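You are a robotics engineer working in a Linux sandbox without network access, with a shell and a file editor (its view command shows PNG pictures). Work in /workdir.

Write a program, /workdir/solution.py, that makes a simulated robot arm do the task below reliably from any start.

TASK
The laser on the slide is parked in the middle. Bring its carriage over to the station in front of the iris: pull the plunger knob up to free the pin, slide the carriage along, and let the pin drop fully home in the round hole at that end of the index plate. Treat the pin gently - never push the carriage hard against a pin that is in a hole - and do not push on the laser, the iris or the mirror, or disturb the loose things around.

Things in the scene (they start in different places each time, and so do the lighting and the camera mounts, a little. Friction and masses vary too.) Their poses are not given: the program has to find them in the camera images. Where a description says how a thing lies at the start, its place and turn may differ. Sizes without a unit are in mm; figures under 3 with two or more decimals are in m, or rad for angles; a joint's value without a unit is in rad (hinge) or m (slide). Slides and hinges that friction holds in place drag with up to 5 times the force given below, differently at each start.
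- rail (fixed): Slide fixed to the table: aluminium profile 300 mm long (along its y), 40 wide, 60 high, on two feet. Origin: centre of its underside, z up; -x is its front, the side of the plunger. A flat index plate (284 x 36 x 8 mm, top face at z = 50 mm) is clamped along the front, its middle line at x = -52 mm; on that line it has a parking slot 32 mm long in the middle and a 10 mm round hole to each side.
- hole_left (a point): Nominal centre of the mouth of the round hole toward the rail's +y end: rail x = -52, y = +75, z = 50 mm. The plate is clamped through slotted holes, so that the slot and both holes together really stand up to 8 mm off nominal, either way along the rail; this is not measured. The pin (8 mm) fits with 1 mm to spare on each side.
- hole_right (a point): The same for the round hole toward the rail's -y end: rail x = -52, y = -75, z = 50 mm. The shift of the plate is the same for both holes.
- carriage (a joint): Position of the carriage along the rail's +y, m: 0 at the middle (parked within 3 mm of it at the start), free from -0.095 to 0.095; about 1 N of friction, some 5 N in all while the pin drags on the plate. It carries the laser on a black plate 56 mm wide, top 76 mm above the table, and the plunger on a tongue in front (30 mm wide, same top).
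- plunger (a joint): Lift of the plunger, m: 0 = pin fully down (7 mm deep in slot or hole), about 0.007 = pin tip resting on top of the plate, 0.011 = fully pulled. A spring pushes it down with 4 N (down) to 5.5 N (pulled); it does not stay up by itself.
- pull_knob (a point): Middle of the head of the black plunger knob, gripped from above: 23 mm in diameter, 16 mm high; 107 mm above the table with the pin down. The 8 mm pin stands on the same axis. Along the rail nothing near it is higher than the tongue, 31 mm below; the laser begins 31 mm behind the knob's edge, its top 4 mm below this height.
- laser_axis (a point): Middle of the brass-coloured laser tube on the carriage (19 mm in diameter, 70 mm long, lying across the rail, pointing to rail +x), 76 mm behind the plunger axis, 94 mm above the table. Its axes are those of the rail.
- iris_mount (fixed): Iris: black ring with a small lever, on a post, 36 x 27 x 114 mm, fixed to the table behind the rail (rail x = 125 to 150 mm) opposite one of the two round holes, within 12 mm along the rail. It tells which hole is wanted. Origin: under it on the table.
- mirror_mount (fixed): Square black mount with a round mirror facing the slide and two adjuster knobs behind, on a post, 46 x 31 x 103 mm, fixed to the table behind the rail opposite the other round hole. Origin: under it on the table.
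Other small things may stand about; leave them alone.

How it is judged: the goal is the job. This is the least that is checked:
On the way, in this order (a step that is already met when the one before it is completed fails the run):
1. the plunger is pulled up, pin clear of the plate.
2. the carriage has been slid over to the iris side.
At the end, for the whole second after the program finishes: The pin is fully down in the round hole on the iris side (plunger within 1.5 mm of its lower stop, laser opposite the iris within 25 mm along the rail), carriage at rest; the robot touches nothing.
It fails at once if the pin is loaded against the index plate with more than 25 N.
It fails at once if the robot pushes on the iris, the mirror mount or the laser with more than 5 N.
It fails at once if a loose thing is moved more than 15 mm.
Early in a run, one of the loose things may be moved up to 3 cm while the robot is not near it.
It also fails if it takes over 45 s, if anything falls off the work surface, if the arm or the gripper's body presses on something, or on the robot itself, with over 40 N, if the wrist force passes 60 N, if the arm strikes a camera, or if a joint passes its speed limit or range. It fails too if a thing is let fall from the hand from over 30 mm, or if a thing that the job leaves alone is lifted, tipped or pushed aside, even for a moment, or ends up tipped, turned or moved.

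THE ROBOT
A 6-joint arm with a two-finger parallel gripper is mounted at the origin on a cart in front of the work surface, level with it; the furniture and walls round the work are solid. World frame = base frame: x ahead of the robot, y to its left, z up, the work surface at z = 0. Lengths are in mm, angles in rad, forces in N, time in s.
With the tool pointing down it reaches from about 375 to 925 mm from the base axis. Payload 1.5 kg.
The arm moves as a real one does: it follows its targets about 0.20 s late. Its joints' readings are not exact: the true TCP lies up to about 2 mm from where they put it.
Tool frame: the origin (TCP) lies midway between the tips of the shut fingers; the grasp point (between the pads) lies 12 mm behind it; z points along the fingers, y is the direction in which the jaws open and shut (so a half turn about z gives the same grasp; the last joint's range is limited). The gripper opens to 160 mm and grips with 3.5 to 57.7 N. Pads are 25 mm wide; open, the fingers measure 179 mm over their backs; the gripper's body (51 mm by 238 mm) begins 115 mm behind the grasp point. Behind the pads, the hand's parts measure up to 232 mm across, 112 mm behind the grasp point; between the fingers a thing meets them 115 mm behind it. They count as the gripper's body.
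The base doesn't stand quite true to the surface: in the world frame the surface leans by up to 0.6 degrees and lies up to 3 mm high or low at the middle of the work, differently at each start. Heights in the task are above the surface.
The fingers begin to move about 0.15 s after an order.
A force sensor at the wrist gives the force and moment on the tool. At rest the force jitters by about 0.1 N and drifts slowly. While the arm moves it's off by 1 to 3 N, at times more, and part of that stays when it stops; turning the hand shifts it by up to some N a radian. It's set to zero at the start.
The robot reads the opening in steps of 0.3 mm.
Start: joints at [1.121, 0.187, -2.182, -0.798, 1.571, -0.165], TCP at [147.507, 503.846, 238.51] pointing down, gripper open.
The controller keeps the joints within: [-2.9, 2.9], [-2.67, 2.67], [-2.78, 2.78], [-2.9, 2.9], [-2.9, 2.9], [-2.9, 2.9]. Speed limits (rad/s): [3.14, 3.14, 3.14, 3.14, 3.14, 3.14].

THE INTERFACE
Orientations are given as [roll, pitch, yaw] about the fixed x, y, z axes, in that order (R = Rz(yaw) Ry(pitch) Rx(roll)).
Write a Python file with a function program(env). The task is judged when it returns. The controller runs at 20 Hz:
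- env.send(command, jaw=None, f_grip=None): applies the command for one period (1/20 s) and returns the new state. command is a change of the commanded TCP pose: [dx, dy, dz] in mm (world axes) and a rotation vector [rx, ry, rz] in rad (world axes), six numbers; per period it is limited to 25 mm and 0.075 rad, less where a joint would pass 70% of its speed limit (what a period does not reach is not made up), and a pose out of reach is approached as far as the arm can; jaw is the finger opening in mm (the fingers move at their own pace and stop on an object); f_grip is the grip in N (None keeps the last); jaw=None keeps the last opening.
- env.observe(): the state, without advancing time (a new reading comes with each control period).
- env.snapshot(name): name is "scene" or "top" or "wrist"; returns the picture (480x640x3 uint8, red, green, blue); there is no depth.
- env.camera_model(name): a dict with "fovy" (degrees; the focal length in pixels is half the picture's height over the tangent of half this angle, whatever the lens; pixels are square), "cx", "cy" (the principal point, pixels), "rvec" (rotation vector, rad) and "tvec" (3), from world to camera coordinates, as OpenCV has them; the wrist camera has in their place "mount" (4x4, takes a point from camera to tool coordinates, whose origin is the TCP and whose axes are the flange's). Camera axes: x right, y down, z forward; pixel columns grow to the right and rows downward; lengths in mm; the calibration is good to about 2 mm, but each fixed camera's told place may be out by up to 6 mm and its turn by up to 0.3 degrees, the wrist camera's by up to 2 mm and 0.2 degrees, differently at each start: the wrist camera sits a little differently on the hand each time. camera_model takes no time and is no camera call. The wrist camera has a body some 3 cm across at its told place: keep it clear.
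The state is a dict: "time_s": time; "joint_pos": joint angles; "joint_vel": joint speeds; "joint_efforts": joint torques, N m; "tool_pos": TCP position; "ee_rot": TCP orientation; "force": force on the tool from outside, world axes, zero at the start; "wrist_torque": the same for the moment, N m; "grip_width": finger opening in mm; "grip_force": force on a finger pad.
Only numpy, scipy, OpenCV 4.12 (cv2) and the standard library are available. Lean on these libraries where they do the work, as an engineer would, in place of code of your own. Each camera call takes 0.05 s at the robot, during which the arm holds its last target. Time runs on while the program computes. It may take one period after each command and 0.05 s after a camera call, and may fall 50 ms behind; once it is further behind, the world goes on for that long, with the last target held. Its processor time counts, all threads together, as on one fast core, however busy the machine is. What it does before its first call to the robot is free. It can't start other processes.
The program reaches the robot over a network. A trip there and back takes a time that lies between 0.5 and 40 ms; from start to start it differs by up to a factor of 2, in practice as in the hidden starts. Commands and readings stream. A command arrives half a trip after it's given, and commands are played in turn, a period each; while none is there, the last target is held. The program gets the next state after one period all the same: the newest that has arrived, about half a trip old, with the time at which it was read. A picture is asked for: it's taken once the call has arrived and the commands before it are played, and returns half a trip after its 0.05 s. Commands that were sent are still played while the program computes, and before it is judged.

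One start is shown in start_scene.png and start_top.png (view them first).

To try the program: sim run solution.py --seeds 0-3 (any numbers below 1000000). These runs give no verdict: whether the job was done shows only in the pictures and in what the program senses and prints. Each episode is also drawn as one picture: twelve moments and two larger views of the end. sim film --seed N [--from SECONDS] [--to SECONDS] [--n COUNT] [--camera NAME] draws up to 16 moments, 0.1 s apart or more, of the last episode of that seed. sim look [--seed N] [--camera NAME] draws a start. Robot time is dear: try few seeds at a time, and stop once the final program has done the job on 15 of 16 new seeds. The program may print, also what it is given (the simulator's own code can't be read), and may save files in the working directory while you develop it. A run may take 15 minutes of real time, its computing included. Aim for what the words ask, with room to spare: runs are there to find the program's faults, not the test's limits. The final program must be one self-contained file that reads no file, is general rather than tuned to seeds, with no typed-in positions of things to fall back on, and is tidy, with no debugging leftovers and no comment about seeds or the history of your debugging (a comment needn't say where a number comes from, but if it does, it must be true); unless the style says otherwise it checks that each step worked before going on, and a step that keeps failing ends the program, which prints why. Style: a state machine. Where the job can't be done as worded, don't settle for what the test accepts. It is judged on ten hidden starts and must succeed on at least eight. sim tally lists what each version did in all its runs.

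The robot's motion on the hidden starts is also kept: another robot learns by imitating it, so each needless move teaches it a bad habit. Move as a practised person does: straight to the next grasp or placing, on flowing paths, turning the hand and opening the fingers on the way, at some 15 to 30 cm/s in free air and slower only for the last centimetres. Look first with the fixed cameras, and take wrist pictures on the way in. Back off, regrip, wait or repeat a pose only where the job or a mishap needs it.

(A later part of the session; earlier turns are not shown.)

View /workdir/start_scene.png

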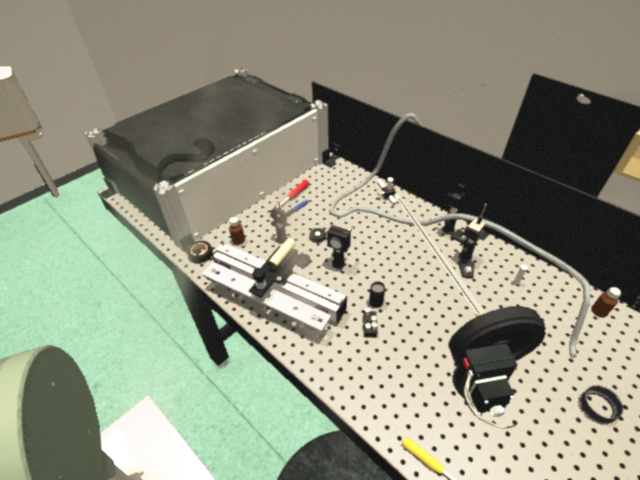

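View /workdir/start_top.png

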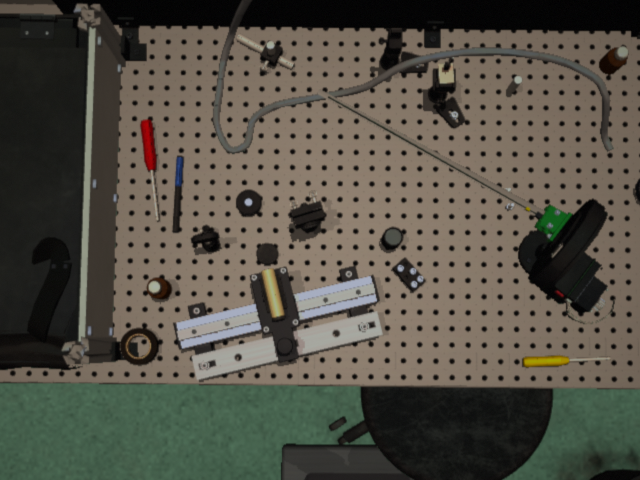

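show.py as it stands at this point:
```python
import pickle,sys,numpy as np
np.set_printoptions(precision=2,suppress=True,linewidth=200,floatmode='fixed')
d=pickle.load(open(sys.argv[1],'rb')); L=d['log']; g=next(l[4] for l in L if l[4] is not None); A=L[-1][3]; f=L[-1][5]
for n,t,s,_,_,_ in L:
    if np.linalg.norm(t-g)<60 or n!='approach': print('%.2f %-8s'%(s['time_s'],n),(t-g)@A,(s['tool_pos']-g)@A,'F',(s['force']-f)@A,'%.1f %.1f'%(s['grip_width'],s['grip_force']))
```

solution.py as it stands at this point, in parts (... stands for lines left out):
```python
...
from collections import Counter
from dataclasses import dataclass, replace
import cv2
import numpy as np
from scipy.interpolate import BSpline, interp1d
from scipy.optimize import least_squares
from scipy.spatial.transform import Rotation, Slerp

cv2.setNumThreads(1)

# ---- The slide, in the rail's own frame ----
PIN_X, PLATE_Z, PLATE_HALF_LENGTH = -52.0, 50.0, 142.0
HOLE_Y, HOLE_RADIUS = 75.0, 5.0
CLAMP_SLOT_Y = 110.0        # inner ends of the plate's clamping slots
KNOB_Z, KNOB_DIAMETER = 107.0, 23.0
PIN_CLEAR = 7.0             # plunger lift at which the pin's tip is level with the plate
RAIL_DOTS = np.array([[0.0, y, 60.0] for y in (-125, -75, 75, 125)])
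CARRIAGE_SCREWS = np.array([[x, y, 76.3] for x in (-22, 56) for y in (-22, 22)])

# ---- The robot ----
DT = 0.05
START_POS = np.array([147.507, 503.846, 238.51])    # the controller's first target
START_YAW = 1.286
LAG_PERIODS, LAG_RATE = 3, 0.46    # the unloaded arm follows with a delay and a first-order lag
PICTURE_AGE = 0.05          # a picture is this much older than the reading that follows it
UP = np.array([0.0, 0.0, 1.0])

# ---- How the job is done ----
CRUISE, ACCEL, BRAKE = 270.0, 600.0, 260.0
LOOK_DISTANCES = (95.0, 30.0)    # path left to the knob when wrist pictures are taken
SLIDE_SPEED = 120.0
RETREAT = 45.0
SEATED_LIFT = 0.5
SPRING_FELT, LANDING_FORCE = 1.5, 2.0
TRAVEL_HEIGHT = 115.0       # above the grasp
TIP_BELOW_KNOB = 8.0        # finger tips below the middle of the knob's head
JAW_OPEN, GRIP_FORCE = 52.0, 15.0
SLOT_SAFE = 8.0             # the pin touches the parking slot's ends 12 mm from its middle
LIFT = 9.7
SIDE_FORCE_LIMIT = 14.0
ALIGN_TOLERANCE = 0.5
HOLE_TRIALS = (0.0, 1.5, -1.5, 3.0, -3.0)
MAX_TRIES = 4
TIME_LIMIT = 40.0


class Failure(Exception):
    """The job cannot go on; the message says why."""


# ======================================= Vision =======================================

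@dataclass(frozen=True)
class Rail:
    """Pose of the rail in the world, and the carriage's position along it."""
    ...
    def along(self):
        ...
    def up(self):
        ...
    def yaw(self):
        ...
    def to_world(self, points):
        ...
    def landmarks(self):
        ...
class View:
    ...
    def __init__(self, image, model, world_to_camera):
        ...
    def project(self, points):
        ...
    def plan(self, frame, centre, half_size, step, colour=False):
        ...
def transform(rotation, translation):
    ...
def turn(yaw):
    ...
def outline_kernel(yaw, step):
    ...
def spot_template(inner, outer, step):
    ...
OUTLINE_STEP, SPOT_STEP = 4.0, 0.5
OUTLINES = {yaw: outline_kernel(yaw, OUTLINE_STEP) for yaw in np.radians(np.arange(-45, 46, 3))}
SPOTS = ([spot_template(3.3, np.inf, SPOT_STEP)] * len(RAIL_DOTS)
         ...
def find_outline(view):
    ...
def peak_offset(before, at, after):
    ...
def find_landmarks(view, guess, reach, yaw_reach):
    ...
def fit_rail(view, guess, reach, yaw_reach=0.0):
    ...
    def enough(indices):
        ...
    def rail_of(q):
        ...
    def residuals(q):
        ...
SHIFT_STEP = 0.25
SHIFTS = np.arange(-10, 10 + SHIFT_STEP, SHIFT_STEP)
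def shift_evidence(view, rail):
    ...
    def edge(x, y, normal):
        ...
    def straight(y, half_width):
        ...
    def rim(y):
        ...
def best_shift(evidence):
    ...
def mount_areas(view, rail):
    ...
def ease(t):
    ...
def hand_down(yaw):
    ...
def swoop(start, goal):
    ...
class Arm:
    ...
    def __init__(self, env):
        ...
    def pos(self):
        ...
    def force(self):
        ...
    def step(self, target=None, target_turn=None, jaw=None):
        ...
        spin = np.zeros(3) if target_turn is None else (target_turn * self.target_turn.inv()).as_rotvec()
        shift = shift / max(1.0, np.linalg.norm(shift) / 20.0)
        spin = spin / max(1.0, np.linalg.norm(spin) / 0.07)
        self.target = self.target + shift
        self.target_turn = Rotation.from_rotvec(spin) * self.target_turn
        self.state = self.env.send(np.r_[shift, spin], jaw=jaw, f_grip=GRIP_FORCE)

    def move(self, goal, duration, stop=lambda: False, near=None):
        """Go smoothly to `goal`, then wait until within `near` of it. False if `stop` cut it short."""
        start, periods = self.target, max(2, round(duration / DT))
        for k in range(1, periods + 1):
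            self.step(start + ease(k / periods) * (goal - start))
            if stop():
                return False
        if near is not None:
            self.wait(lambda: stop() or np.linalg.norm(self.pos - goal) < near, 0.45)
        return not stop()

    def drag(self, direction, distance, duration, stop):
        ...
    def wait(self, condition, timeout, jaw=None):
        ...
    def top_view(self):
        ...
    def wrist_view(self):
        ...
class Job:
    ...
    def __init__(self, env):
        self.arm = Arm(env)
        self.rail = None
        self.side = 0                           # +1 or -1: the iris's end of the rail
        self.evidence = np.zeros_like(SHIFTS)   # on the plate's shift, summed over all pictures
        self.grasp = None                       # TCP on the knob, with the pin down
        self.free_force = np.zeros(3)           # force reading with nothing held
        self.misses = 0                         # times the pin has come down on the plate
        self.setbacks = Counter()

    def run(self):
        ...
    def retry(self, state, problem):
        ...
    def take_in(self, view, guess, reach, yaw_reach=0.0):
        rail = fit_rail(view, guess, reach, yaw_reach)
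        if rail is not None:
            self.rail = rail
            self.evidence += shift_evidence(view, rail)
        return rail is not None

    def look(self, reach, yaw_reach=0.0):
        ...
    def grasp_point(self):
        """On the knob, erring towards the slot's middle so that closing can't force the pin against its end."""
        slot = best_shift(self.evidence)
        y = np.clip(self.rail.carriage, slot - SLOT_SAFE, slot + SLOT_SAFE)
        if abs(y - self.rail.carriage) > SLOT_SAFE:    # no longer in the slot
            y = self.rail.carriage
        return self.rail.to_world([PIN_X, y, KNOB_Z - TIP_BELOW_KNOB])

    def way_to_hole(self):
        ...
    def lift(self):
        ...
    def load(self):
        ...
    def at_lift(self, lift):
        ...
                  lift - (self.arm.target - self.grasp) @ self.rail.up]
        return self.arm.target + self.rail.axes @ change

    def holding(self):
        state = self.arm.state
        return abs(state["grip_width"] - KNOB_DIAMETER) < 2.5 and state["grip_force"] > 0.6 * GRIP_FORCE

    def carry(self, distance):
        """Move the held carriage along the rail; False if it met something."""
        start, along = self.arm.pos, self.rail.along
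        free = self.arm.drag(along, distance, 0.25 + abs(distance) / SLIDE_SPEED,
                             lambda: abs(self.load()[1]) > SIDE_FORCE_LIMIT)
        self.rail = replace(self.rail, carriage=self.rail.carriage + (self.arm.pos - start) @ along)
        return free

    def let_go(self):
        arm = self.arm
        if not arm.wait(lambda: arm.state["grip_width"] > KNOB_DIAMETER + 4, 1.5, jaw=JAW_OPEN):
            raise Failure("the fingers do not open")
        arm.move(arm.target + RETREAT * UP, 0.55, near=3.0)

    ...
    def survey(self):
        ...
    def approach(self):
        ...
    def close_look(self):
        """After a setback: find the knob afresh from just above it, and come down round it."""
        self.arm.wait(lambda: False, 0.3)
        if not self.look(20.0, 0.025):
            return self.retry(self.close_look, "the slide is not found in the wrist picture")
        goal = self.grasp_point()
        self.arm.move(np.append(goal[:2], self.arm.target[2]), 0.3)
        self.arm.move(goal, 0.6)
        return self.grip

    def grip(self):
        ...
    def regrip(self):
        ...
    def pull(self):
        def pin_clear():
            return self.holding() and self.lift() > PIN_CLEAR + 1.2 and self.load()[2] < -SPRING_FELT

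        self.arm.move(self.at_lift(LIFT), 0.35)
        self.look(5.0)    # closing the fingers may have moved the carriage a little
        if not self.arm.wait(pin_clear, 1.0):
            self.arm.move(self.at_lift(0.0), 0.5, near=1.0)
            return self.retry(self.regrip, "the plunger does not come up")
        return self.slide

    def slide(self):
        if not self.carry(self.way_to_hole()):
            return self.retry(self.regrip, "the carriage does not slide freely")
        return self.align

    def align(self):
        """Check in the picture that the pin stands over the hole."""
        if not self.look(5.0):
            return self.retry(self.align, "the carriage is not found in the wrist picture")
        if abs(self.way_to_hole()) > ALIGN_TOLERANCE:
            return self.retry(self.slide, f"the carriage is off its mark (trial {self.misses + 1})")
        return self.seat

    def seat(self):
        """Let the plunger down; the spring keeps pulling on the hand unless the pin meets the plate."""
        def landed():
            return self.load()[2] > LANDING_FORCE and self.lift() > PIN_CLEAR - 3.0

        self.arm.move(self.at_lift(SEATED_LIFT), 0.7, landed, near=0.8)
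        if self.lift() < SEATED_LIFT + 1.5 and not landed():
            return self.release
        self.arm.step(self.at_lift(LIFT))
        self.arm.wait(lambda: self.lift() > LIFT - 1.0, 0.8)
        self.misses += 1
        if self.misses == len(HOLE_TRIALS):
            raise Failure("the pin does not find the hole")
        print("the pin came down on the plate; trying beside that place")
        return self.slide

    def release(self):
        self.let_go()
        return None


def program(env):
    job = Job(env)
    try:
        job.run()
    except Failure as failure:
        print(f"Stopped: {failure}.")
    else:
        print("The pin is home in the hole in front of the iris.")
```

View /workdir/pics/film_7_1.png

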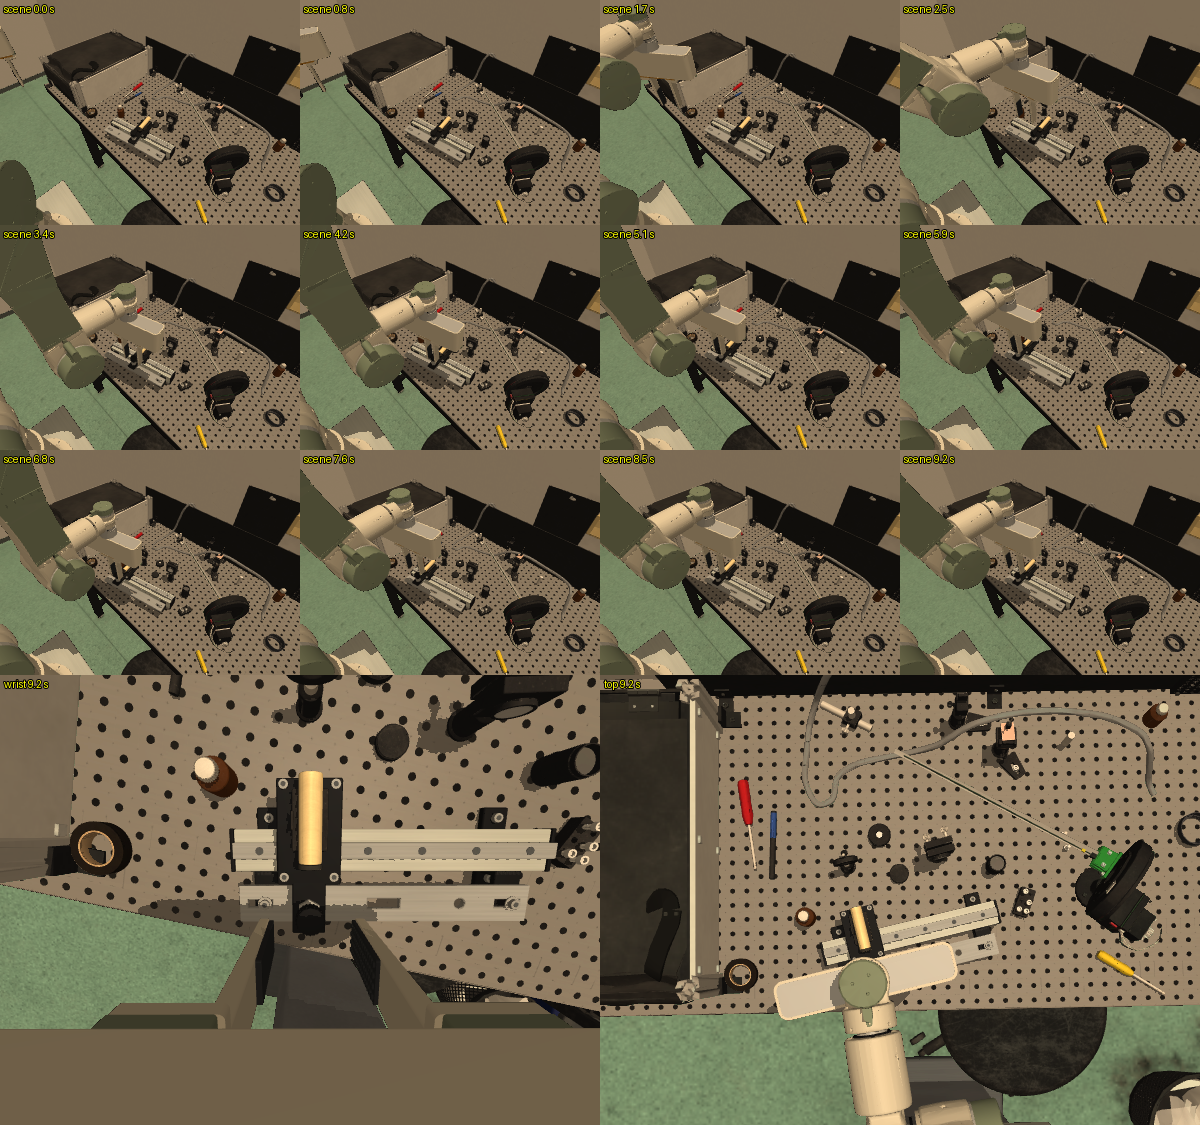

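```bash
cd /workdir; python3 - <<'E'
s=open('solution.py').read()
def rep(a,b):
    global s
    assert s.count(a)==1,a; s=s.replace(a,b)
def between(a,b,new):
    global s
    i=s.index(a); j=s.index(b,i); s=s[:i]+new+s[j:]
between("    def move(self","    def drag",'''    def move(self, goal, duration, stop=lambda: False):
        """Take the target smoothly to `goal`. False if `stop` cut it short."""
        start, periods = self.target, round(duration / DT)
        for k in range(1, periods + 1):
            self.step(start + ease(k / periods) * (goal - start))
            if stop():
                return False
        return True

''')
rep('''        if abs(y - self.rail.carriage) > SLOT_SAFE:    # no longer in the slot
            y = self.rail.carriage
''','')
rep("        arm.move(arm.target + RETREAT * UP, 0.55, near=3.0)\n","        arm.move(arm.target + RETREAT * UP, 0.5)\n        arm.wait(lambda: np.linalg.norm(arm.pos - arm.target) < 5.0, 0.5)\n")
rep("        self.arm.wait(lambda: False, 0.3)\n","")
rep('''            self.arm.move(self.at_lift(0.0), 0.5, near=1.0)
            return self.retry(self.regrip, "the plunger''','''            return self.retry(self.regrip, "the plunger''')
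rep('''        if not self.carry(self.way_to_hole()):
            return self.retry(self.regrip, "the carriage does not slide freely")
        return self.align
''','''        if self.carry(self.way_to_hole()):
            return self.align
        self.arm.wait(lambda: abs(self.load()[1]) < SIDE_FORCE_LIMIT / 2, 1.0)
        in_slot = abs(self.rail.carriage - best_shift(self.evidence)) < SLOT_HALF_LENGTH
        return self.retry(self.regrip if in_slot else self.slide, "the carriage does not slide freely")
''')
rep("CLAMP_SLOT_Y =","SLOT_HALF_LENGTH = 16.0\nCLAMP_SLOT_Y =")
between("    def seat","def program",'''    def seat(self):
        """Let the plunger down; the spring keeps pulling on the hand unless the pin meets the plate."""
        arm, hanging = self.arm, self.load()[2]

        def landed():
            return self.load()[2] > hanging + LANDING_FORCE and self.lift() > PIN_CLEAR - 3.0

        def down():
            return self.lift() < 1.5

        if arm.move(self.at_lift(0.0), 0.75, landed) and arm.wait(lambda: down() or landed(), 1.0) and down():
            return self.release
        arm.step(self.at_lift(LIFT))
        self.misses += 1
        if self.misses == len(HOLE_TRIALS):
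            raise Failure("the pin does not find the hole")
        print("the pin came down on the plate; trying beside that place")
        if not arm.wait(self.pin_clear, 1.0):
            raise Failure("the plunger does not come up again")
        return self.slide

    def release(self):
        self.let_go()
        if self.look(5.0) and abs(self.way_to_hole()) > 2.5:
            raise Failure("the carriage moved away when the knob was let go")
        return None


''')
rep('''        def pin_clear():
            return self.holding() and self.lift() > PIN_CLEAR + 1.2 and self.load()[2] < -SPRING_FELT

''','')
rep("wait(pin_clear","wait(self.pin_clear")
rep("    def carry(",'''    def pin_clear(self):
        return self.holding() and self.lift() > PIN_CLEAR + 1.2 and self.load()[2] < -SPRING_FELT

    def carry(''')
rep("SEATED_LIFT = 0.5\n","")
rep("SPRING_FELT, LANDING_FORCE = 1.5, 2.0","SPRING_FELT, LANDING_FORCE = 1.5, 5.0")
rep("LIFT = 9.7","LIFT = 9.6")
open('solution.py','w').write(s)
E
(cat solution.py wrap.py; echo "HOLE_TRIALS=(2.5,0.0,-1.5)") > dev.py; rm data/r_*; sim run dev.py --seeds 2; python3 show.py $(ls data/r_* | head -1) | tail -n +55
```

```text
seed 2: ran (10.22 s, 0.08 s of it while the program computed)
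  peaks (forces smoothed over 0.04 s; joint_speed as a share of its limit): {'wrist_N': 25.06, 'joint_speed': 0.25}
  printed:
    0.00 survey True [505.  120.8   1.6] yaw 0.0217 c -1.39 s 5.30 (5.30) gap 9.20
    2.31 approach True [498.7 119.3  -1.4] yaw 0.0236 c -1.34 s 5.29 (5.26) gap -65.88
    2.77 approach True [498.3 120.   -1.3] yaw 0.0247 c -1.29 s 5.27 (5.25) gap -65.94
    4.04 pull True [498.3 120.   -0.5] yaw 0.0244 c -1.26 s 5.30 (5.38) gap -65.94
    5.41 align True [498.5 120.2  -0.7] yaw 0.0242 c -67.08 s 5.28 (5.08) gap -0.14
    the pin came down on the plate; trying beside that place
    6.88 align True [498.4 120.3  -0.7] yaw 0.0242 c -70.17 s 5.24 (4.76) gap 0.41
    8.64 release True [498.2 120.3  -1. ] yaw 0.0241 c -70.55 s 5.16 (4.75) gap 0.71
    done side -1
    8.91 after True [498.4 120.3  -0.8] yaw 0.0240 c -70.61 s 5.09 (4.75) gap 0.70
seed 2 drawn, picture: /workdir/pics/film_8_2.png
1 run
5.34 slide    [ -0.66 -67.92   9.82] [ -0.19 -65.83   9.72] F [ 5.09  1.67 -5.36] 22.8 15.0
5.46 seat     [ -0.66 -67.90   9.70] [ -0.19 -65.86   9.73] F [ 5.22  1.78 -5.37] 22.8 15.0
5.51 seat     [ -0.66 -67.82   9.35] [ -0.19 -65.86   9.73] F [ 5.02  1.70 -5.26] 22.8 15.0
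5.56 seat     [ -0.66 -67.71   8.81] [ -0.19 -65.86   9.74] F [ 4.93  1.83 -5.25] 22.8 15.0
5.61 seat     [ -0.66 -67.56   8.11] [ -0.18 -65.87   9.77] F [ 4.80  1.74 -5.38] 22.8 15.0
5.66 seat     [ -0.65 -67.39   7.29] [ -0.15 -65.88   9.80] F [ 4.27  1.70 -5.14] 22.8 15.0
5.71 seat     [ -0.65 -67.20   6.38] [ -0.14 -65.91   9.57] F [ 4.44  1.79 -4.73] 22.8 15.0
5.76 seat     [ -0.65 -67.00   5.42] [ -0.14 -66.12   9.09] F [ 4.38  1.45 -4.42] 22.8 15.0
5.81 seat     [ -0.65 -66.79   4.44] [ -0.13 -66.28   8.40] F [ 4.25  1.75 -4.70] 22.8 15.0
5.86 seat     [ -0.65 -66.59   3.48] [ -0.14 -66.35   7.55] F [ 4.02  1.09 -4.12] 22.8 15.0
5.91 seat     [ -0.65 -66.40   2.57] [  0.12 -66.45   6.94] F [-1.10  1.93  7.00] 22.8 15.0
5.96 seat     [ -0.66 -66.45   9.64] [  0.36 -66.49   6.66] F [-7.13  3.14 16.88] 22.8 15.0
6.01 seat     [ -0.66 -66.45   9.64] [  0.58 -66.53   6.36] F [-11.68   3.25  27.02] 22.8 15.1
6.06 seat     [ -0.66 -66.45   9.64] [  0.35 -66.51   6.30] F [-5.65  2.77 16.43] 22.8 15.0
6.11 seat     [ -0.66 -66.45   9.64] [ -0.22 -66.49   6.67] F [ 7.31  1.61 -5.67] 22.8 15.0
6.16 seat     [ -0.66 -66.45   9.64] [ -0.22 -66.51   7.63] F [ 7.66  1.74 -6.18] 22.8 15.0
6.21 seat     [ -0.66 -66.45   9.64] [ -0.18 -66.50   8.56] F [ 6.53  1.60 -5.52] 22.8 15.0
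6.26 slide    [ -0.66 -66.80   9.64] [ -0.20 -66.51   9.02] F [ 6.98  1.10 -5.40] 22.8 15.0
6.31 slide    [ -0.66 -67.41   9.64] [ -0.20 -66.50   9.30] F [ 6.90  1.60 -5.55] 22.8 15.0
6.36 slide    [ -0.66 -68.18   9.64] [ -0.21 -66.50   9.40] F [ 7.00  1.43 -5.56] 22.8 15.0
6.41 slide    [ -0.66 -68.82   9.64] [ -0.21 -66.50   9.46] F [ 7.15  1.29 -5.60] 22.8 15.0
6.46 slide    [ -0.66 -69.17   9.64] [ -0.21 -66.53   9.49] F [ 7.13  2.00 -5.30] 22.8 15.0
6.51 slide    [ -0.66 -69.38   9.64] [ -0.21 -66.96   9.49] F [ 6.98  1.73 -5.32] 22.8 15.0
6.56 slide    [ -0.66 -69.55   9.64] [ -0.20 -67.51   9.48] F [ 7.20  1.42 -5.60] 22.8 15.0
6.61 slide    [ -0.66 -69.65   9.64] [ -0.19 -67.93   9.46] F [ 6.66  1.40 -5.79] 22.8 15.0
6.66 slide    [ -0.66 -69.73   9.64] [ -0.19 -68.30   9.45] F [ 6.32  1.43 -5.50] 22.8 15.0
6.71 slide    [ -0.66 -69.77   9.64] [ -0.19 -68.57   9.44] F [ 6.77  1.66 -5.62] 22.8 15.0
6.76 slide    [ -0.66 -69.78   9.64] [ -0.18 -68.76   9.44] F [ 6.70  1.68 -5.49] 22.8 15.0
6.81 slide    [ -0.66 -69.79   9.64] [ -0.18 -68.91   9.43] F [ 6.76  1.59 -5.27] 22.8 15.0
6.92 seat     [ -0.66 -69.78   9.52] [ -0.18 -69.07   9.43] F [ 6.55  1.80 -5.22] 22.8 15.0
6.97 seat     [ -0.66 -69.75   9.17] [ -0.18 -69.10   9.43] F [ 6.37  1.60 -5.38] 22.8 15.0
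7.03 seat     [ -0.66 -69.71   8.63] [ -0.18 -69.11   9.43] F [ 6.45  1.85 -5.44] 22.8 15.0
7.08 seat     [ -0.66 -69.66   7.94] [ -0.18 -69.12   9.43] F [ 6.52  1.76 -5.39] 22.8 15.0
7.12 seat     [ -0.66 -69.59   7.13] [ -0.17 -69.12   9.39] F [ 6.44  1.69 -5.11] 22.8 15.0
7.17 seat     [ -0.66 -69.52   6.24] [ -0.15 -69.12   9.13] F [ 5.88  1.85 -4.89] 22.8 15.0
7.22 seat     [ -0.66 -69.44   5.29] [ -0.12 -69.16   8.64] F [ 5.04  1.74 -4.63] 22.8 15.0
7.28 seat     [ -0.66 -69.37   4.32] [ -0.12 -69.17   8.00] F [ 4.99  1.24 -3.85] 22.8 15.0
7.33 seat     [ -0.66 -69.29   3.37] [ -0.11 -69.18   7.24] F [ 4.53  1.67 -4.32] 22.8 15.0
7.38 seat     [ -0.66 -69.22   2.48] [ -0.11 -69.19   6.38] F [ 4.61  1.92 -3.92] 22.8 15.0
7.42 seat     [ -0.66 -69.15   1.67] [ -0.10 -69.20   5.47] F [ 4.59  1.22 -4.12] 22.8 15.0
7.47 seat     [ -0.66 -69.10   0.98] [ -0.09 -69.22   4.54] F [ 4.76  1.38 -3.75] 22.8 15.0
7.53 seat     [ -0.66 -69.06   0.44] [ -0.09 -69.24   3.63] F [ 5.16  1.87 -3.50] 22.8 15.0
7.58 seat     [ -0.66 -69.03   0.10] [ -0.09 -69.31   2.77] F [ 5.15  1.50 -3.47] 22.8 15.0
7.62 seat     [ -0.66 -69.02  -0.03] [ -0.09 -69.32   1.99] F [ 5.00  1.50 -3.62] 22.8 15.0
7.67 seat     [ -0.66 -69.02  -0.03] [ -0.09 -69.32   1.33] F [ 5.17  1.40 -3.67] 22.8 15.0
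7.72 release  [ -0.66 -69.02  -0.03] [ -0.09 -69.32   0.81] F [ 5.04  1.40 -4.23] 22.8 15.0
7.78 release  [ -0.66 -69.02  -0.03] [ -0.09 -69.32   0.47] F [ 5.03  1.80 -4.11] 22.8 15.0
7.83 release  [ -0.66 -69.02  -0.03] [ -0.09 -69.32   0.28] F [ 4.85  1.60 -3.98] 22.8 15.0
7.88 release  [ -0.66 -69.02  -0.03] [ -0.55 -70.18   0.07] F [ 0.04 -0.71  0.65] 25.0 0.0
7.92 release  [ -0.66 -69.02  -0.03] [ -1.57 -70.52  -0.43] F [-0.72 -0.34 -0.28] 32.4 0.0
7.97 release  [ -0.66 -69.01   1.23] [ -1.61 -70.21  -0.45] F [-0.20  0.13  0.19] 41.4 0.0
8.03 release  [ -0.66 -68.97   4.65] [ -1.49 -70.11  -0.36] F [ 0.06 -0.17  0.35] 48.1 0.0
8.07 release  [ -0.66 -68.92   9.69] [ -1.55 -69.87  -0.40] F [-0.07  0.23  0.23] 50.7 0.0
8.12 release  [ -0.66 -68.86  15.81] [ -2.16 -69.72  -0.05] F [ 0.42  0.13 -0.06] 51.7 0.0
8.18 release  [ -0.67 -68.79  22.47] [ -3.03 -69.46   1.43] F [-0.35 -0.31 -1.06] 52.0 0.0
8.22 release  [ -0.67 -68.73  29.13] [ -3.21 -69.26   4.79] F [-0.64 -0.23 -0.96] 52.0 0.0
8.28 release  [ -0.67 -68.66  35.25] [ -2.73 -69.21   9.84] F [-0.65 -0.09 -0.69] 52.0 0.0
8.32 release  [ -0.67 -68.61  40.29] [ -2.33 -69.15  15.70] F [-0.18  0.07 -0.42] 52.0 0.0
8.38 release  [ -0.67 -68.58  43.71] [ -1.97 -69.07  22.02] F [-0.49  0.18 -0.59] 52.0 0.0
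8.43 release  [ -0.67 -68.57  44.97] [ -1.55 -69.00  28.38] F [ 0.72 -0.92  0.02] 52.0 0.0
8.47 release  [ -0.67 -68.57  44.97] [ -1.10 -68.94  34.27] F [ 1.18 -1.14  1.01] 52.0 0.0
8.53 release  [ -0.67 -68.57  44.97] [ -0.63 -68.88  39.13] F [ 0.78 -0.40  0.89] 52.0 0.0
8.57 release  [ -0.67 -68.57  44.97] [ -0.37 -68.84  42.43] F [ 0.15 -0.50  0.20] 52.0 0.0
8.69 after    [ -0.67 -68.57  44.97] [ -1.10 -68.69  44.25] F [ 0.02 -0.26 -0.16] 52.0 0.0
8.74 after    [ -0.67 -68.57  44.97] [ -1.48 -68.60  44.04] F [ 0.24  0.09 -0.57] 52.0 0.0
8.79 after    [ -0.67 -68.57  44.97] [ -1.62 -68.59  43.87] F [-0.02 -0.09 -0.02] 52.0 0.0
8.84 after    [ -0.67 -68.57  44.97] [ -1.60 -68.56  43.84] F [-0.05 -0.15 -0.05] 52.0 0.0
```

```bash
cd /workdir; python3 - <<'E'
s=open('solution.py').read()
def rep(a,b):
    global s
    assert s.count(a)==1,a; s=s.replace(a,b)
def between(a,b,new):
    global s
    i=s.index(a); j=s.index(b,i); s=s[:i]+new+s[j:]
between("    def move(self","    def drag",'''    def move(self, goal, duration):
        start, periods = self.target, round(duration / DT)
        for k in range(1, periods + 1):
            self.step(start + ease(k / periods) * (goal - start))

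''')
rep('''        if arm.move(self.at_lift(0.0), 0.75, landed) and arm.wait(lambda: down() or landed(), 1.0) and down():
            return self.release
        arm.step(self.at_lift(LIFT))
''','''        home = self.at_lift(0.0)
        for lift in LOWERING:
            arm.step(home + lift * self.rail.up)
            if landed():
                break
        if arm.wait(lambda: down() or landed(), 1.0) and down():
            return self.release
        arm.step(home + LIFT * self.rail.up)
''')
rep("SIDE_FORCE_LIMIT =","# Lift for each period on the way down: slow where the pin enters the hole.\nLOWERING = np.interp(np.arange(1, 22) * DT, (0.0, 0.15, 0.75, 1.05), (LIFT, 8.0, 5.0, 0.0))\nSIDE_FORCE_LIMIT =")
rep("SPRING_FELT, LANDING_FORCE = 1.5, 5.0","SPRING_FELT, LANDING_FORCE = 1.5, 4.5")
rep('''        if rail is not None:
            self.rail = rail
            self.evidence += shift_evidence(view, rail)
        return rail is not None
''','''        if rail is None:
            return False
        self.rail = rail
        if abs(rail.carriage) < SLOT_HALF_LENGTH:    # further out it hides one of the holes
            self.evidence += shift_evidence(view, rail)
        return True
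''')
rep("summed over all pictures","summed over the pictures")
open('solution.py','w').write(s)
E
cat > summ.py <<'E'
import pickle,glob,numpy as np
for fn in sorted(glob.glob('data/r_*')):
    L=pickle.load(open(fn,'rb'))['log']; g=next(l[4] for l in L if l[4] is not None); A=L[-1][3]; f=L[-1][5]
    N=np.array([l[0] for l in L]); P=np.array([(l[2]['tool_pos']-g)@A for l in L]); F=np.array([(l[2]['force']-f)@A for l in L])
    se=np.where(N=='seat')[0]; k=se[np.argmax(P[se,2]<7)]; sl=N=='slide'
    print(fn,'t %.1f'%L[-1][2]['time_s'],'lift %.1f..%.1f'%(P[sl,2].min(),P[sl,2].max()),'creep %.2f'%(P[k,1]-P[se[0],1]),'grip Fy %.1f'%abs(F[N=='grip',1]).max(),'slide Fy %.1f Fz %.1f..%.1f'%(abs(F[sl,1]).max(),F[sl,2].min(),F[sl,2].max()),'seat Fy %.1f Fz %.1f..%.1f'%(abs(F[se,1]).max(),F[se,2].min(),F[se,2].max()),'Fx %.1f'%abs(F[sl,0]).max(),'n slide',sl.sum(),'seat',len(se))
E
(cat solution.py wrap.py; echo "HOLE_TRIALS=(2.5,0.0,-1.5)") > dev.py; rm data/r_*; sim run dev.py --seeds 2-3; python3 summ.py; python3 show.py $(ls data/r_* | head -1) | grep seat | head -32
```

```text
seed 2: ran (10.82 s, 0.08 s of it while the program computed)
  peaks (forces smoothed over 0.04 s; joint_speed as a share of its limit): {'wrist_N': 9.54, 'joint_speed': 0.25}
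  printed:
    0.00 survey True [505.  120.8   1.6] yaw 0.0217 c -1.39 s 5.30 (5.30) gap 9.20
    2.31 approach True [498.7 119.3  -1.4] yaw 0.0236 c -1.34 s 5.29 (5.26) gap -65.88
    2.77 approach True [498.3 120.   -1.3] yaw 0.0247 c -1.29 s 5.27 (5.25) gap -65.94
    4.04 pull True [498.3 120.   -0.5] yaw 0.0244 c -1.26 s 5.30 (5.38) gap -65.94
    5.41 align True [498.5 120.2  -0.7] yaw 0.0242 c -67.08 s 5.30 (-9.75) gap -0.12
    the pin came down on the plate; trying beside that place
    7.08 align True [498.4 120.3  -0.7] yaw 0.0243 c -69.55 s 5.30 (-9.75) gap -0.15
    9.24 release True [498.3 120.2  -0.8] yaw 0.0244 c -69.72 s 5.30 (-9.75) gap 0.02
    done side -1
    9.51 after True [498.4 120.3  -0.8] yaw 0.0239 c -69.69 s 5.30 (-9.75) gap -0.01
seed 3: ran (11.86 s, 0.09 s of it while the program computed)
  peaks (forces smoothed over 0.04 s; joint_speed as a share of its limit): {'wrist_N': 10.73, 'joint_speed': 0.25}
  printed:
    0.00 survey True [495.1  63.3  -1.8] yaw -0.1600 c 0.58 s -3.17 (-3.17) gap -1.25
    2.41 approach True [494.7  70.3  -3. ] yaw -0.1601 c 0.20 s -3.15 (-3.12) gap 74.15
    2.87 approach True [495.1  70.   -2.5] yaw -0.1590 c 0.33 s -3.11 (-3.04) gap 74.05
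    4.08 pull True [495.2  69.9  -2.2] yaw -0.1592 c 0.23 s -3.11 (-3.09) gap 74.16
    5.64 align True [495.2  69.8  -2.6] yaw -0.1595 c 73.95 s -3.11 (-9.75) gap 0.44
    the pin came down on the plate; trying beside that place
    7.66 align True [495.3  69.7  -2.6] yaw -0.1592 c 72.50 s -3.11 (-9.75) gap -0.60
    the carriage is off its mark (trial 2); trying again
    8.12 align True [495.2  69.8  -2.6] yaw -0.1594 c 72.05 s -3.11 (-9.75) gap -0.16
    10.29 release True [495.1  69.8  -2.8] yaw -0.1594 c 71.81 s -3.11 (-9.75) gap 0.08
    done side 1
    10.56 after True [495.2  69.8  -2.8] yaw -0.1596 c 71.79 s -3.11 (-9.75) gap 0.11
seed 2 drawn, picture: /workdir/pics/film_10_2.png
seed 3 drawn, picture: /workdir/pics/film_10_3.png
2 run
data/r_495_69.pkl t 10.5 lift 9.2..10.2 creep -2.38 grip Fy 3.5 slide Fy 7.2 Fz -6.7..-4.9 seat Fy 4.9 Fz -6.0..8.4 Fx 8.3 n slide 56 seat 43
data/r_498_120.pkl t 9.4 lift 8.8..9.7 creep 0.02 grip Fy 1.4 slide Fy 4.0 Fz -6.7..-4.2 seat Fy 1.8 Fz -5.9..8.0 Fx 7.9 n slide 38 seat 42
5.69 seat     [-0.89 74.02  9.24] [-0.25 74.06 10.06] F [ 6.18 -4.94 -5.51] 22.8 15.0
5.74 seat     [-0.89 74.02  8.70] [-0.25 74.09 10.06] F [ 6.27 -4.79 -5.32] 22.8 15.0
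5.79 seat     [-0.89 74.03  8.17] [-0.23 74.07  9.98] F [ 5.92 -4.36 -5.39] 22.8 15.0
5.84 seat     [-0.89 74.03  7.92] [-0.23 74.01  9.79] F [ 5.83 -3.55 -5.18] 22.8 15.0
5.89 seat     [-0.89 74.03  7.67] [-0.23 73.97  9.50] F [ 5.80 -2.02 -5.07] 22.8 15.0
5.94 seat     [-0.89 74.03  7.42] [-0.23 73.95  9.16] F [ 6.19 -1.40 -5.11] 22.8 15.0
5.99 seat     [-0.89 74.03  7.17] [-0.23 73.93  8.82] F [ 5.97 -1.24 -5.07] 22.8 15.0
6.04 seat     [-0.89 74.03  6.92] [-0.23 73.93  8.53] F [ 6.01 -1.39 -4.79] 22.8 15.0
6.09 seat     [-0.89 74.03  6.67] [-0.22 73.93  8.25] F [ 6.05 -1.09 -4.92] 22.8 15.0
6.14 seat     [-0.89 74.03  6.42] [-0.22 73.93  8.00] F [ 6.10 -1.21 -4.99] 22.8 15.0
6.19 seat     [-0.89 74.03  6.17] [-0.21 73.93  7.75] F [ 6.20 -1.02 -4.69] 22.8 15.0
6.24 seat     [-0.89 74.03  5.92] [-0.21 73.93  7.50] F [ 5.78 -0.99 -4.62] 22.8 15.0
6.29 seat     [-0.89 74.03  5.67] [-0.12 73.95  7.38] F [ 4.04 -1.51 -1.24] 22.8 15.0
6.34 seat     [-0.89 74.03  5.42] [-0.06 73.97  7.33] F [ 2.53 -2.28  1.79] 22.8 15.0
6.39 seat     [-0.89 74.02  9.77] [ 0.01 73.99  7.28] F [ 1.01 -2.97  5.11] 22.8 15.0
6.44 seat     [-0.89 74.02  9.77] [ 0.06 74.00  7.22] F [-0.09 -3.49  8.45] 22.8 15.0
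6.49 seat     [-0.89 74.02  9.77] [-0.13 73.95  7.32] F [ 4.21 -2.03  0.75] 22.8 15.0
6.54 seat     [-0.89 74.02  9.77] [-0.34 73.90  7.79] F [ 8.75 -0.39 -5.99] 22.8 15.0
6.59 seat     [-0.89 74.02  9.77] [-0.33 73.90  8.68] F [ 8.44 -0.39 -4.95] 22.8 15.0
8.18 seat     [-0.89 71.56  9.25] [-0.33 71.50 10.16] F [ 8.01  4.84 -5.53] 22.8 15.0
8.22 seat     [-0.89 71.56  8.72] [-0.33 71.48 10.16] F [ 7.86  4.82 -5.43] 22.8 15.0
8.28 seat     [-0.89 71.56  8.19] [-0.34 71.50 10.16] F [ 7.89  4.49 -5.35] 22.8 15.0
8.32 seat     [-0.89 71.56  7.94] [-0.33 71.57 10.06] F [ 7.99  2.99 -4.92] 22.8 15.0
8.38 seat     [-0.89 71.56  7.69] [-0.32 71.60  9.67] F [ 7.81  1.97 -4.69] 22.8 15.0
8.43 seat     [-0.89 71.56  7.44] [-0.32 71.63  9.21] F [ 8.03  1.31 -4.86] 22.8 15.0
8.47 seat     [-0.89 71.56  7.19] [-0.32 71.64  8.81] F [ 7.96  1.32 -4.73] 22.8 15.0
8.53 seat     [-0.89 71.57  6.94] [-0.31 71.65  8.47] F [ 8.07  1.25 -5.06] 22.8 15.0
8.57 seat     [-0.89 71.57  6.69] [-0.31 71.66  8.17] F [ 7.96  1.15 -4.94] 22.8 15.0
8.62 seat     [-0.89 71.57  6.44] [-0.30 71.66  7.89] F [ 7.68  1.22 -4.93] 22.8 15.0
8.68 seat     [-0.89 71.57  6.19] [-0.29 71.67  7.62] F [ 7.49  1.17 -4.82] 22.8 15.0
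8.72 seat     [-0.89 71.57  5.94] [-0.28 71.67  7.36] F [ 7.45  1.09 -4.96] 22.8 15.0
8.78 seat     [-0.89 71.57  5.69] [-0.27 71.68  7.10] F [ 6.95  1.18 -4.80] 22.8 15.0
```

```bash
cd /workdir; python3 - <<'E'
s=open('solution.py').read()
def rep(a,b):
    global s
    assert s.count(a)==1,a; s=s.replace(a,b)
def between(a,b,new):
    global s
    i=s.index(a); j=s.index(b,i); s=s[:i]+new+s[j:]
between("    def align","    def seat",'''    def align(self):
        """Check that the pin stands over the hole: by picture, or failing that by the hand's travel."""
        self.look(5.0)
        if abs(self.way_to_hole()) > ALIGN_TOLERANCE:
            return self.retry(self.slide, f"the carriage is off its mark (trial {self.misses + 1})")
        return self.seat

''')
between("# ---- How the job is done","class Failure",'''# ---- How the job is done ----
CRUISE, ACCEL, BRAKE = 270.0, 600.0, 260.0
TRAVEL_HEIGHT = 115.0       # above the grasp
LOOK_DISTANCES = (95.0, 30.0)    # path left to the knob when wrist pictures are taken
TIP_BELOW_KNOB = 8.0        # finger tips below the middle of the knob's head
JAW_OPEN, GRIP_FORCE = 52.0, 15.0
SLOT_SAFE = 8.0             # the pin touches the parking slot's ends 12 mm from its middle
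LIFT = 9.6
SPRING_FELT = 1.5           # least pull on the hand that shows the plunger is hanging from it
SLIDE_SPEED = 120.0
SIDE_FORCE_LIMIT = 14.0
ALIGN_TOLERANCE = 0.5
# Lift for each period on the way down: slow where the pin enters the hole.
LOWERING = np.interp(np.arange(1, 22) * DT, (0.0, 0.15, 0.75, 1.05), (LIFT, 8.0, 5.0, 0.0))
LANDING_FORCE = 4.5         # loss of the spring's pull that shows the pin has met the plate
HOLE_TRIALS = (0.0, 1.5, -1.5, 3.0, -3.0)    # offsets from the hole as seen, tried in turn
RETREAT = 45.0
MAX_TRIES = 4
TIME_LIMIT = 40.0


''')
rep('''        print("The pin is home in the hole in front of the iris.")''','''        print(f"The pin is home in the {'left' if job.side > 0 else 'right'} hole, in front of the iris "
              f"({abs(job.way_to_hole()):.1f} mm from where it was aimed).")''')
open('solution.py','w').write(s)
E
sed -n '/= Motion =/,$p' solution.py; python3 -m pyflakes solution.py 2>&1 | head
(cat solution.py wrap.py; cat <<'E'
_h=Job.holding
Job.holding=lambda s:_h(s) and len(s.setbacks)>0
E
) > dev.py; rm data/r_*; sim run dev.py --seeds 164; python3 summ.py
```

```text
# ======================================= Motion =======================================

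def ease(t):
    t = np.clip(t, 0.0, 1.0)
    return t * t * (3 - 2 * t)


def hand_down(yaw):
    """Tool pointing down, with the jaws along a rail of this yaw and the camera over the laser."""
    return Rotation.from_euler("xyz", [np.pi, 0.0, yaw])


def swoop(start, goal):
    """A path across and then straight down onto `goal`: (point, length left) for each period."""
    corner = goal + TRAVEL_HEIGHT * UP
    controls = [start, start + 0.65 * (corner - start), corner, goal + 0.45 * (corner - goal), goal]
    points = BSpline([0, 0, 0, 1, 2, 3, 3, 3], np.array(controls), 2)(np.linspace(0, 3, 900))
    steps = np.linalg.norm(np.diff(points, axis=0), axis=1)
    done = np.r_[0.0, np.cumsum(steps)]
    left = done[-1] - done
    speed = np.minimum(CRUISE, np.sqrt(2 * np.minimum(ACCEL * done, BRAKE * left)))
    times = np.r_[0.0, np.cumsum(2 * steps / (speed[1:] + speed[:-1]))]
    ticks = np.linspace(0, times[-1], int(np.ceil(times[-1] / DT)) + 1)[1:]
    path = interp1d(times, np.column_stack([points, left]), axis=0)(ticks)
    return [(row[:3], row[3]) for row in path]


class Arm:
    """Keeps count of the commanded pose and holds the newest reading."""

    def __init__(self, env):
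        self.env = env
        self.target, self.target_turn = START_POS.copy(), hand_down(START_YAW)
        self.state = env.observe()

    @property
    def pos(self):
        return np.asarray(self.state["tool_pos"])

    @property
    def force(self):
        return np.asarray(self.state["force"])

    def step(self, target=None, target_turn=None, jaw=None):
        """One period towards the given pose, kept inside the controller's limits."""
        shift = np.zeros(3) if target is None else target - self.target
        spin = np.zeros(3) if target_turn is None else (target_turn * self.target_turn.inv()).as_rotvec()
        shift = shift / max(1.0, np.linalg.norm(shift) / 20.0)
        spin = spin / max(1.0, np.linalg.norm(spin) / 0.07)
        self.target = self.target + shift
        self.target_turn = Rotation.from_rotvec(spin) * self.target_turn
        self.state = self.env.send(np.r_[shift, spin], jaw=jaw, f_grip=GRIP_FORCE)

    def move(self, goal, duration):
        start, periods = self.target, round(duration / DT)
        for k in range(1, periods + 1):
            self.step(start + ease(k / periods) * (goal - start))

    def drag(self, direction, distance, duration, stop):
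        """Go `distance` along `direction` against friction. False if `stop` cut it short.

        The arm gives way under load, so the target leads by the amount that the hand has
        fallen behind an unloaded arm.
        """
        start, unloaded = self.pos @ direction, self.target @ direction
        sent = [unloaded] * LAG_PERIODS
        lead = 0.8 * np.sign(distance) * abs(unloaded - start)
        periods = round(duration / DT)
        for k in range(1, periods + round(1.0 / DT)):
            sent.append(start + distance * ease(k / periods) + lead)
            before = self.pos @ direction
            self.step(self.target + (sent[-1] - sent[-2]) * direction)
            now = self.pos @ direction
            if stop():
                self.step(self.target + (now - np.sign(distance) - sent[-1]) * direction)
                return False
            if k > periods and abs(start + distance - now) < 0.3 and abs(now - before) < 0.15:
                break
            unloaded += LAG_RATE * (sent[-1 - LAG_PERIODS] - unloaded)
            lead += 0.5 * (unloaded - now - lead)
        return True

    def wait(self, condition, timeout, jaw=None):
        for _ in range(round(timeout / DT)):
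            if condition():
                return True
            self.step(jaw=jaw)
        return condition()

    def top_view(self):
        image, model = self.env.snapshot("top"), self.env.camera_model("top")
        return View(image, model, transform(Rotation.from_rotvec(np.ravel(model["rvec"])), model["tvec"]))

    def wrist_view(self):
        """A wrist picture, placed by the hand's pose at the moment it was taken."""
        before = self.state
        image, model = self.env.snapshot("wrist"), self.env.camera_model("wrist")
        after = self.state = self.env.observe()
        share = max(0.0, 1 - PICTURE_AGE / max(after["time_s"] - before["time_s"], 1e-3))
        turns = Rotation.from_euler("xyz", [before["ee_rot"], after["ee_rot"]])
        pos = (1 - share) * np.asarray(before["tool_pos"]) + share * self.pos
        hand = transform(Slerp([0, 1], turns)(share), pos)
        return View(image, model, np.linalg.inv(hand @ model["mount"]))


# ==================================== State machine ====================================

class Job:
    """Each state is a method that does one step, checks it and returns the next state."""

    def __init__(self, env):
        self.arm = Arm(env)
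        self.rail = None
        self.side = 0                           # +1 or -1: the iris's end of the rail
        self.evidence = np.zeros_like(SHIFTS)   # on the plate's shift, summed over the pictures
        self.grasp = None                       # TCP on the knob, with the pin down
        self.free_force = np.zeros(3)           # force reading with nothing held
        self.misses = 0                         # times the pin has come down on the plate
        self.setbacks = Counter()

    def run(self):
        state = self.survey
        while state is not None:
            if self.arm.state["time_s"] > TIME_LIMIT:
                raise Failure(f"out of time before '{state.__name__}'")
            state = state()

    def retry(self, state, problem):
        self.setbacks[problem] += 1
        if self.setbacks[problem] >= MAX_TRIES:
            raise Failure(problem)
        print(f"{problem}; trying again")
        return state

    # ---- What is known ----

    def take_in(self, view, guess, reach, yaw_reach=0.0):
        rail = fit_rail(view, guess, reach, yaw_reach)
        if rail is None:
            return False
        self.rail = rail
        if abs(rail.carriage) < SLOT_HALF_LENGTH:    # further out it hides one of the holes
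            self.evidence += shift_evidence(view, rail)
        return True

    def look(self, reach, yaw_reach=0.0):
        return self.take_in(self.arm.wrist_view(), self.rail, reach, yaw_reach)

    def grasp_point(self):
        """On the knob, erring towards the slot's middle so that closing can't force the pin against its end."""
        slot = best_shift(self.evidence)
        y = np.clip(self.rail.carriage, slot - SLOT_SAFE, slot + SLOT_SAFE)
        return self.rail.to_world([PIN_X, y, KNOB_Z - TIP_BELOW_KNOB])

    def way_to_hole(self):
        hole = best_shift(self.evidence) + self.side * HOLE_Y + HOLE_TRIALS[self.misses]
        return hole - self.rail.carriage

    def lift(self):
        return (self.arm.pos - self.grasp) @ self.rail.up

    def load(self):
        """Force from the knob on the hand, in the rail's axes."""
        return (self.arm.force - self.free_force) @ self.rail.axes

    def at_lift(self, lift):
        """Target for this lift of the plunger that puts no push on the carriage along the rail."""
        change = [0.0, (self.arm.pos - self.arm.target) @ self.rail.along,
                  lift - (self.arm.target - self.grasp) @ self.rail.up]
        return self.arm.target + self.rail.axes @ change

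    def holding(self):
        state = self.arm.state
        return abs(state["grip_width"] - KNOB_DIAMETER) < 2.5 and state["grip_force"] > 0.6 * GRIP_FORCE

    def pin_clear(self):
        return self.holding() and self.lift() > PIN_CLEAR + 1.2 and self.load()[2] < -SPRING_FELT

    def carry(self, distance):
        """Move the held carriage along the rail; False if it met something."""
        start, along = self.arm.pos, self.rail.along
        free = self.arm.drag(along, distance, 0.25 + abs(distance) / SLIDE_SPEED,
                             lambda: abs(self.load()[1]) > SIDE_FORCE_LIMIT)
        self.rail = replace(self.rail, carriage=self.rail.carriage + (self.arm.pos - start) @ along)
        return free

    def let_go(self):
        arm = self.arm
        if not arm.wait(lambda: arm.state["grip_width"] > KNOB_DIAMETER + 4, 1.5, jaw=JAW_OPEN):
            raise Failure("the fingers do not open")
        arm.move(arm.target + RETREAT * UP, 0.5)
        arm.wait(lambda: np.linalg.norm(arm.pos - arm.target) < 5.0, 0.5)

    # ---- The states ----

    def survey(self):
        view = self.arm.top_view()
        if not self.take_in(view, find_outline(view), 8.0, 0.07):
            return self.retry(self.survey, "the slide is not found in the top picture")
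        areas = mount_areas(view, self.rail)
        self.side = min(areas, key=areas.get)    # the iris is much slimmer than the mirror mount
        if areas[-self.side] < 1.15 * areas[self.side]:
            return self.retry(self.survey, "the iris cannot be told from the mirror")
        return self.approach

    def approach(self):
        """One sweep to the knob, steered by wrist pictures taken on the way."""
        arm, planned = self.arm, self.grasp_point()
        path = swoop(arm.target, planned)
        first_turn, length = arm.target_turn, path[0][1]
        looks, seen, correction = list(LOOK_DISTANCES), False, np.zeros(3)
        for point, left in path:
            correction += 0.3 * (self.grasp_point() - planned - correction)
            turns = Slerp([0, 1], Rotation.concatenate([first_turn, hand_down(self.rail.yaw)]))
            arm.step(point + correction, turns(ease((length - left) / (length - LOOK_DISTANCES[0]))), JAW_OPEN)
            if looks and left < looks[0]:
                looks.pop(0)
                seen = self.look(6.0 if seen else 20.0, 0.025) or seen
                if not seen and not looks:
                    return self.close_look
        return self.grip

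    def close_look(self):
        """After a setback: find the knob afresh from just above it, and come down round it."""
        if not self.look(20.0, 0.025):
            return self.retry(self.close_look, "the slide is not found in the wrist picture")
        goal = self.grasp_point()
        self.arm.move(np.append(goal[:2], self.arm.target[2]), 0.3)
        self.arm.move(goal, 0.6)
        return self.grip

    def grip(self):
        arm, goal = self.arm, self.grasp_point()
        if not arm.wait(lambda: np.linalg.norm(arm.pos - goal) < 9.0, 1.0):
            return self.retry(self.regrip, "the hand does not reach the knob")
        forces = []
        for _ in range(6):    # the arm comes to rest before the fingers meet the knob
            arm.step(goal, jaw=0.0)
            forces.append(arm.force)
        self.free_force = np.mean(forces[-2:], axis=0)
        if not arm.wait(self.holding, 1.0):
            return self.retry(self.regrip, "the knob is not between the fingers")
        self.grasp = arm.pos
        return self.pull

    def regrip(self):
        self.let_go()
        return self.close_look

    def pull(self):
        self.arm.move(self.at_lift(LIFT), 0.35)
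        self.look(5.0)    # closing the fingers may have moved the carriage a little
        if not self.arm.wait(self.pin_clear, 1.0):
            return self.retry(self.regrip, "the plunger does not come up")
        return self.slide

    def slide(self):
        if self.carry(self.way_to_hole()):
            return self.align
        self.arm.wait(lambda: abs(self.load()[1]) < SIDE_FORCE_LIMIT / 2, 1.0)
        in_slot = abs(self.rail.carriage - best_shift(self.evidence)) < SLOT_HALF_LENGTH
        return self.retry(self.regrip if in_slot else self.slide, "the carriage does not slide freely")

    def align(self):
        """Check that the pin stands over the hole: by picture, or failing that by the hand's travel."""
        self.look(5.0)
        if abs(self.way_to_hole()) > ALIGN_TOLERANCE:
            return self.retry(self.slide, f"the carriage is off its mark (trial {self.misses + 1})")
        return self.seat

    def seat(self):
        """Let the plunger down; the spring keeps pulling on the hand unless the pin meets the plate."""
        arm, hanging = self.arm, self.load()[2]

        def landed():
            return self.load()[2] > hanging + LANDING_FORCE and self.lift() > PIN_CLEAR - 3.0

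        def down():
            return self.lift() < 1.5

        home = self.at_lift(0.0)
        for lift in LOWERING:
            arm.step(home + lift * self.rail.up)
            if landed():
                break
        if arm.wait(lambda: down() or landed(), 1.0) and down():
            return self.release
        arm.step(home + LIFT * self.rail.up)
        self.misses += 1
        if self.misses == len(HOLE_TRIALS):
            raise Failure("the pin does not find the hole")
        print("the pin came down on the plate; trying beside that place")
        if not arm.wait(self.pin_clear, 1.0):
            raise Failure("the plunger does not come up again")
        return self.slide

    def release(self):
        self.let_go()
        if self.look(5.0) and abs(self.way_to_hole()) > 2.5:
            raise Failure("the carriage moved away when the knob was let go")
        return None


def program(env):
    job = Job(env)
    try:
        job.run()
    except Failure as failure:
        print(f"Stopped: {failure}.")
    else:
        print(f"The pin is home in the {'left' if job.side > 0 else 'right'} hole, in front of the iris "
              f"({abs(job.way_to_hole()):.1f} mm from where it was aimed).")
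seed 164: ran (12.22 s, 0.08 s of it while the program computed)
  peaks (forces smoothed over 0.04 s; joint_speed as a share of its limit): {'wrist_N': 8.9, 'joint_speed': 0.23}
  printed:
    0.00 survey True [486.5 178.2   2.3] yaw -0.0081 c 1.22 s -5.29 (-5.29) gap -6.51
    2.11 approach True [488.2 181.5  -0. ] yaw -0.0128 c 1.31 s -5.26 (-5.07) gap 68.43
    2.58 approach True [486.7 183.7  -1. ] yaw -0.0072 c 1.32 s -5.09 (-4.95) gap 68.59
    the knob is not between the fingers; trying again
    5.29 close_look True [486.5 183.5   1.3] yaw -0.0072 c 0.96 s -4.97 (-4.83) gap 69.07
    7.06 pull True [486.5 183.4   1.7] yaw -0.0088 c 0.07 s -4.93 (-4.82) gap 70.00
    8.47 align True [486.6 183.3   1.2] yaw -0.0086 c 70.06 s -4.93 (-9.75) gap 0.01
    10.64 release True [486.4 183.3   1.2] yaw -0.0081 c 70.07 s -4.93 (-9.75) gap 0.01
    done side 1
    10.91 after True [486.5 183.4   1.1] yaw -0.0081 c 70.12 s -4.93 (-9.75) gap -0.05
seed 164 drawn, picture: /workdir/pics/film_11_164.png
1 run
data/r_486_183.pkl t 10.8 lift 9.1..9.5 creep -0.19 grip Fy 3.6 slide Fy 5.1 Fz -6.8..-3.9 seat Fy 2.6 Fz -5.5..-3.7 Fx 5.4 n slide 25 seat 24
```

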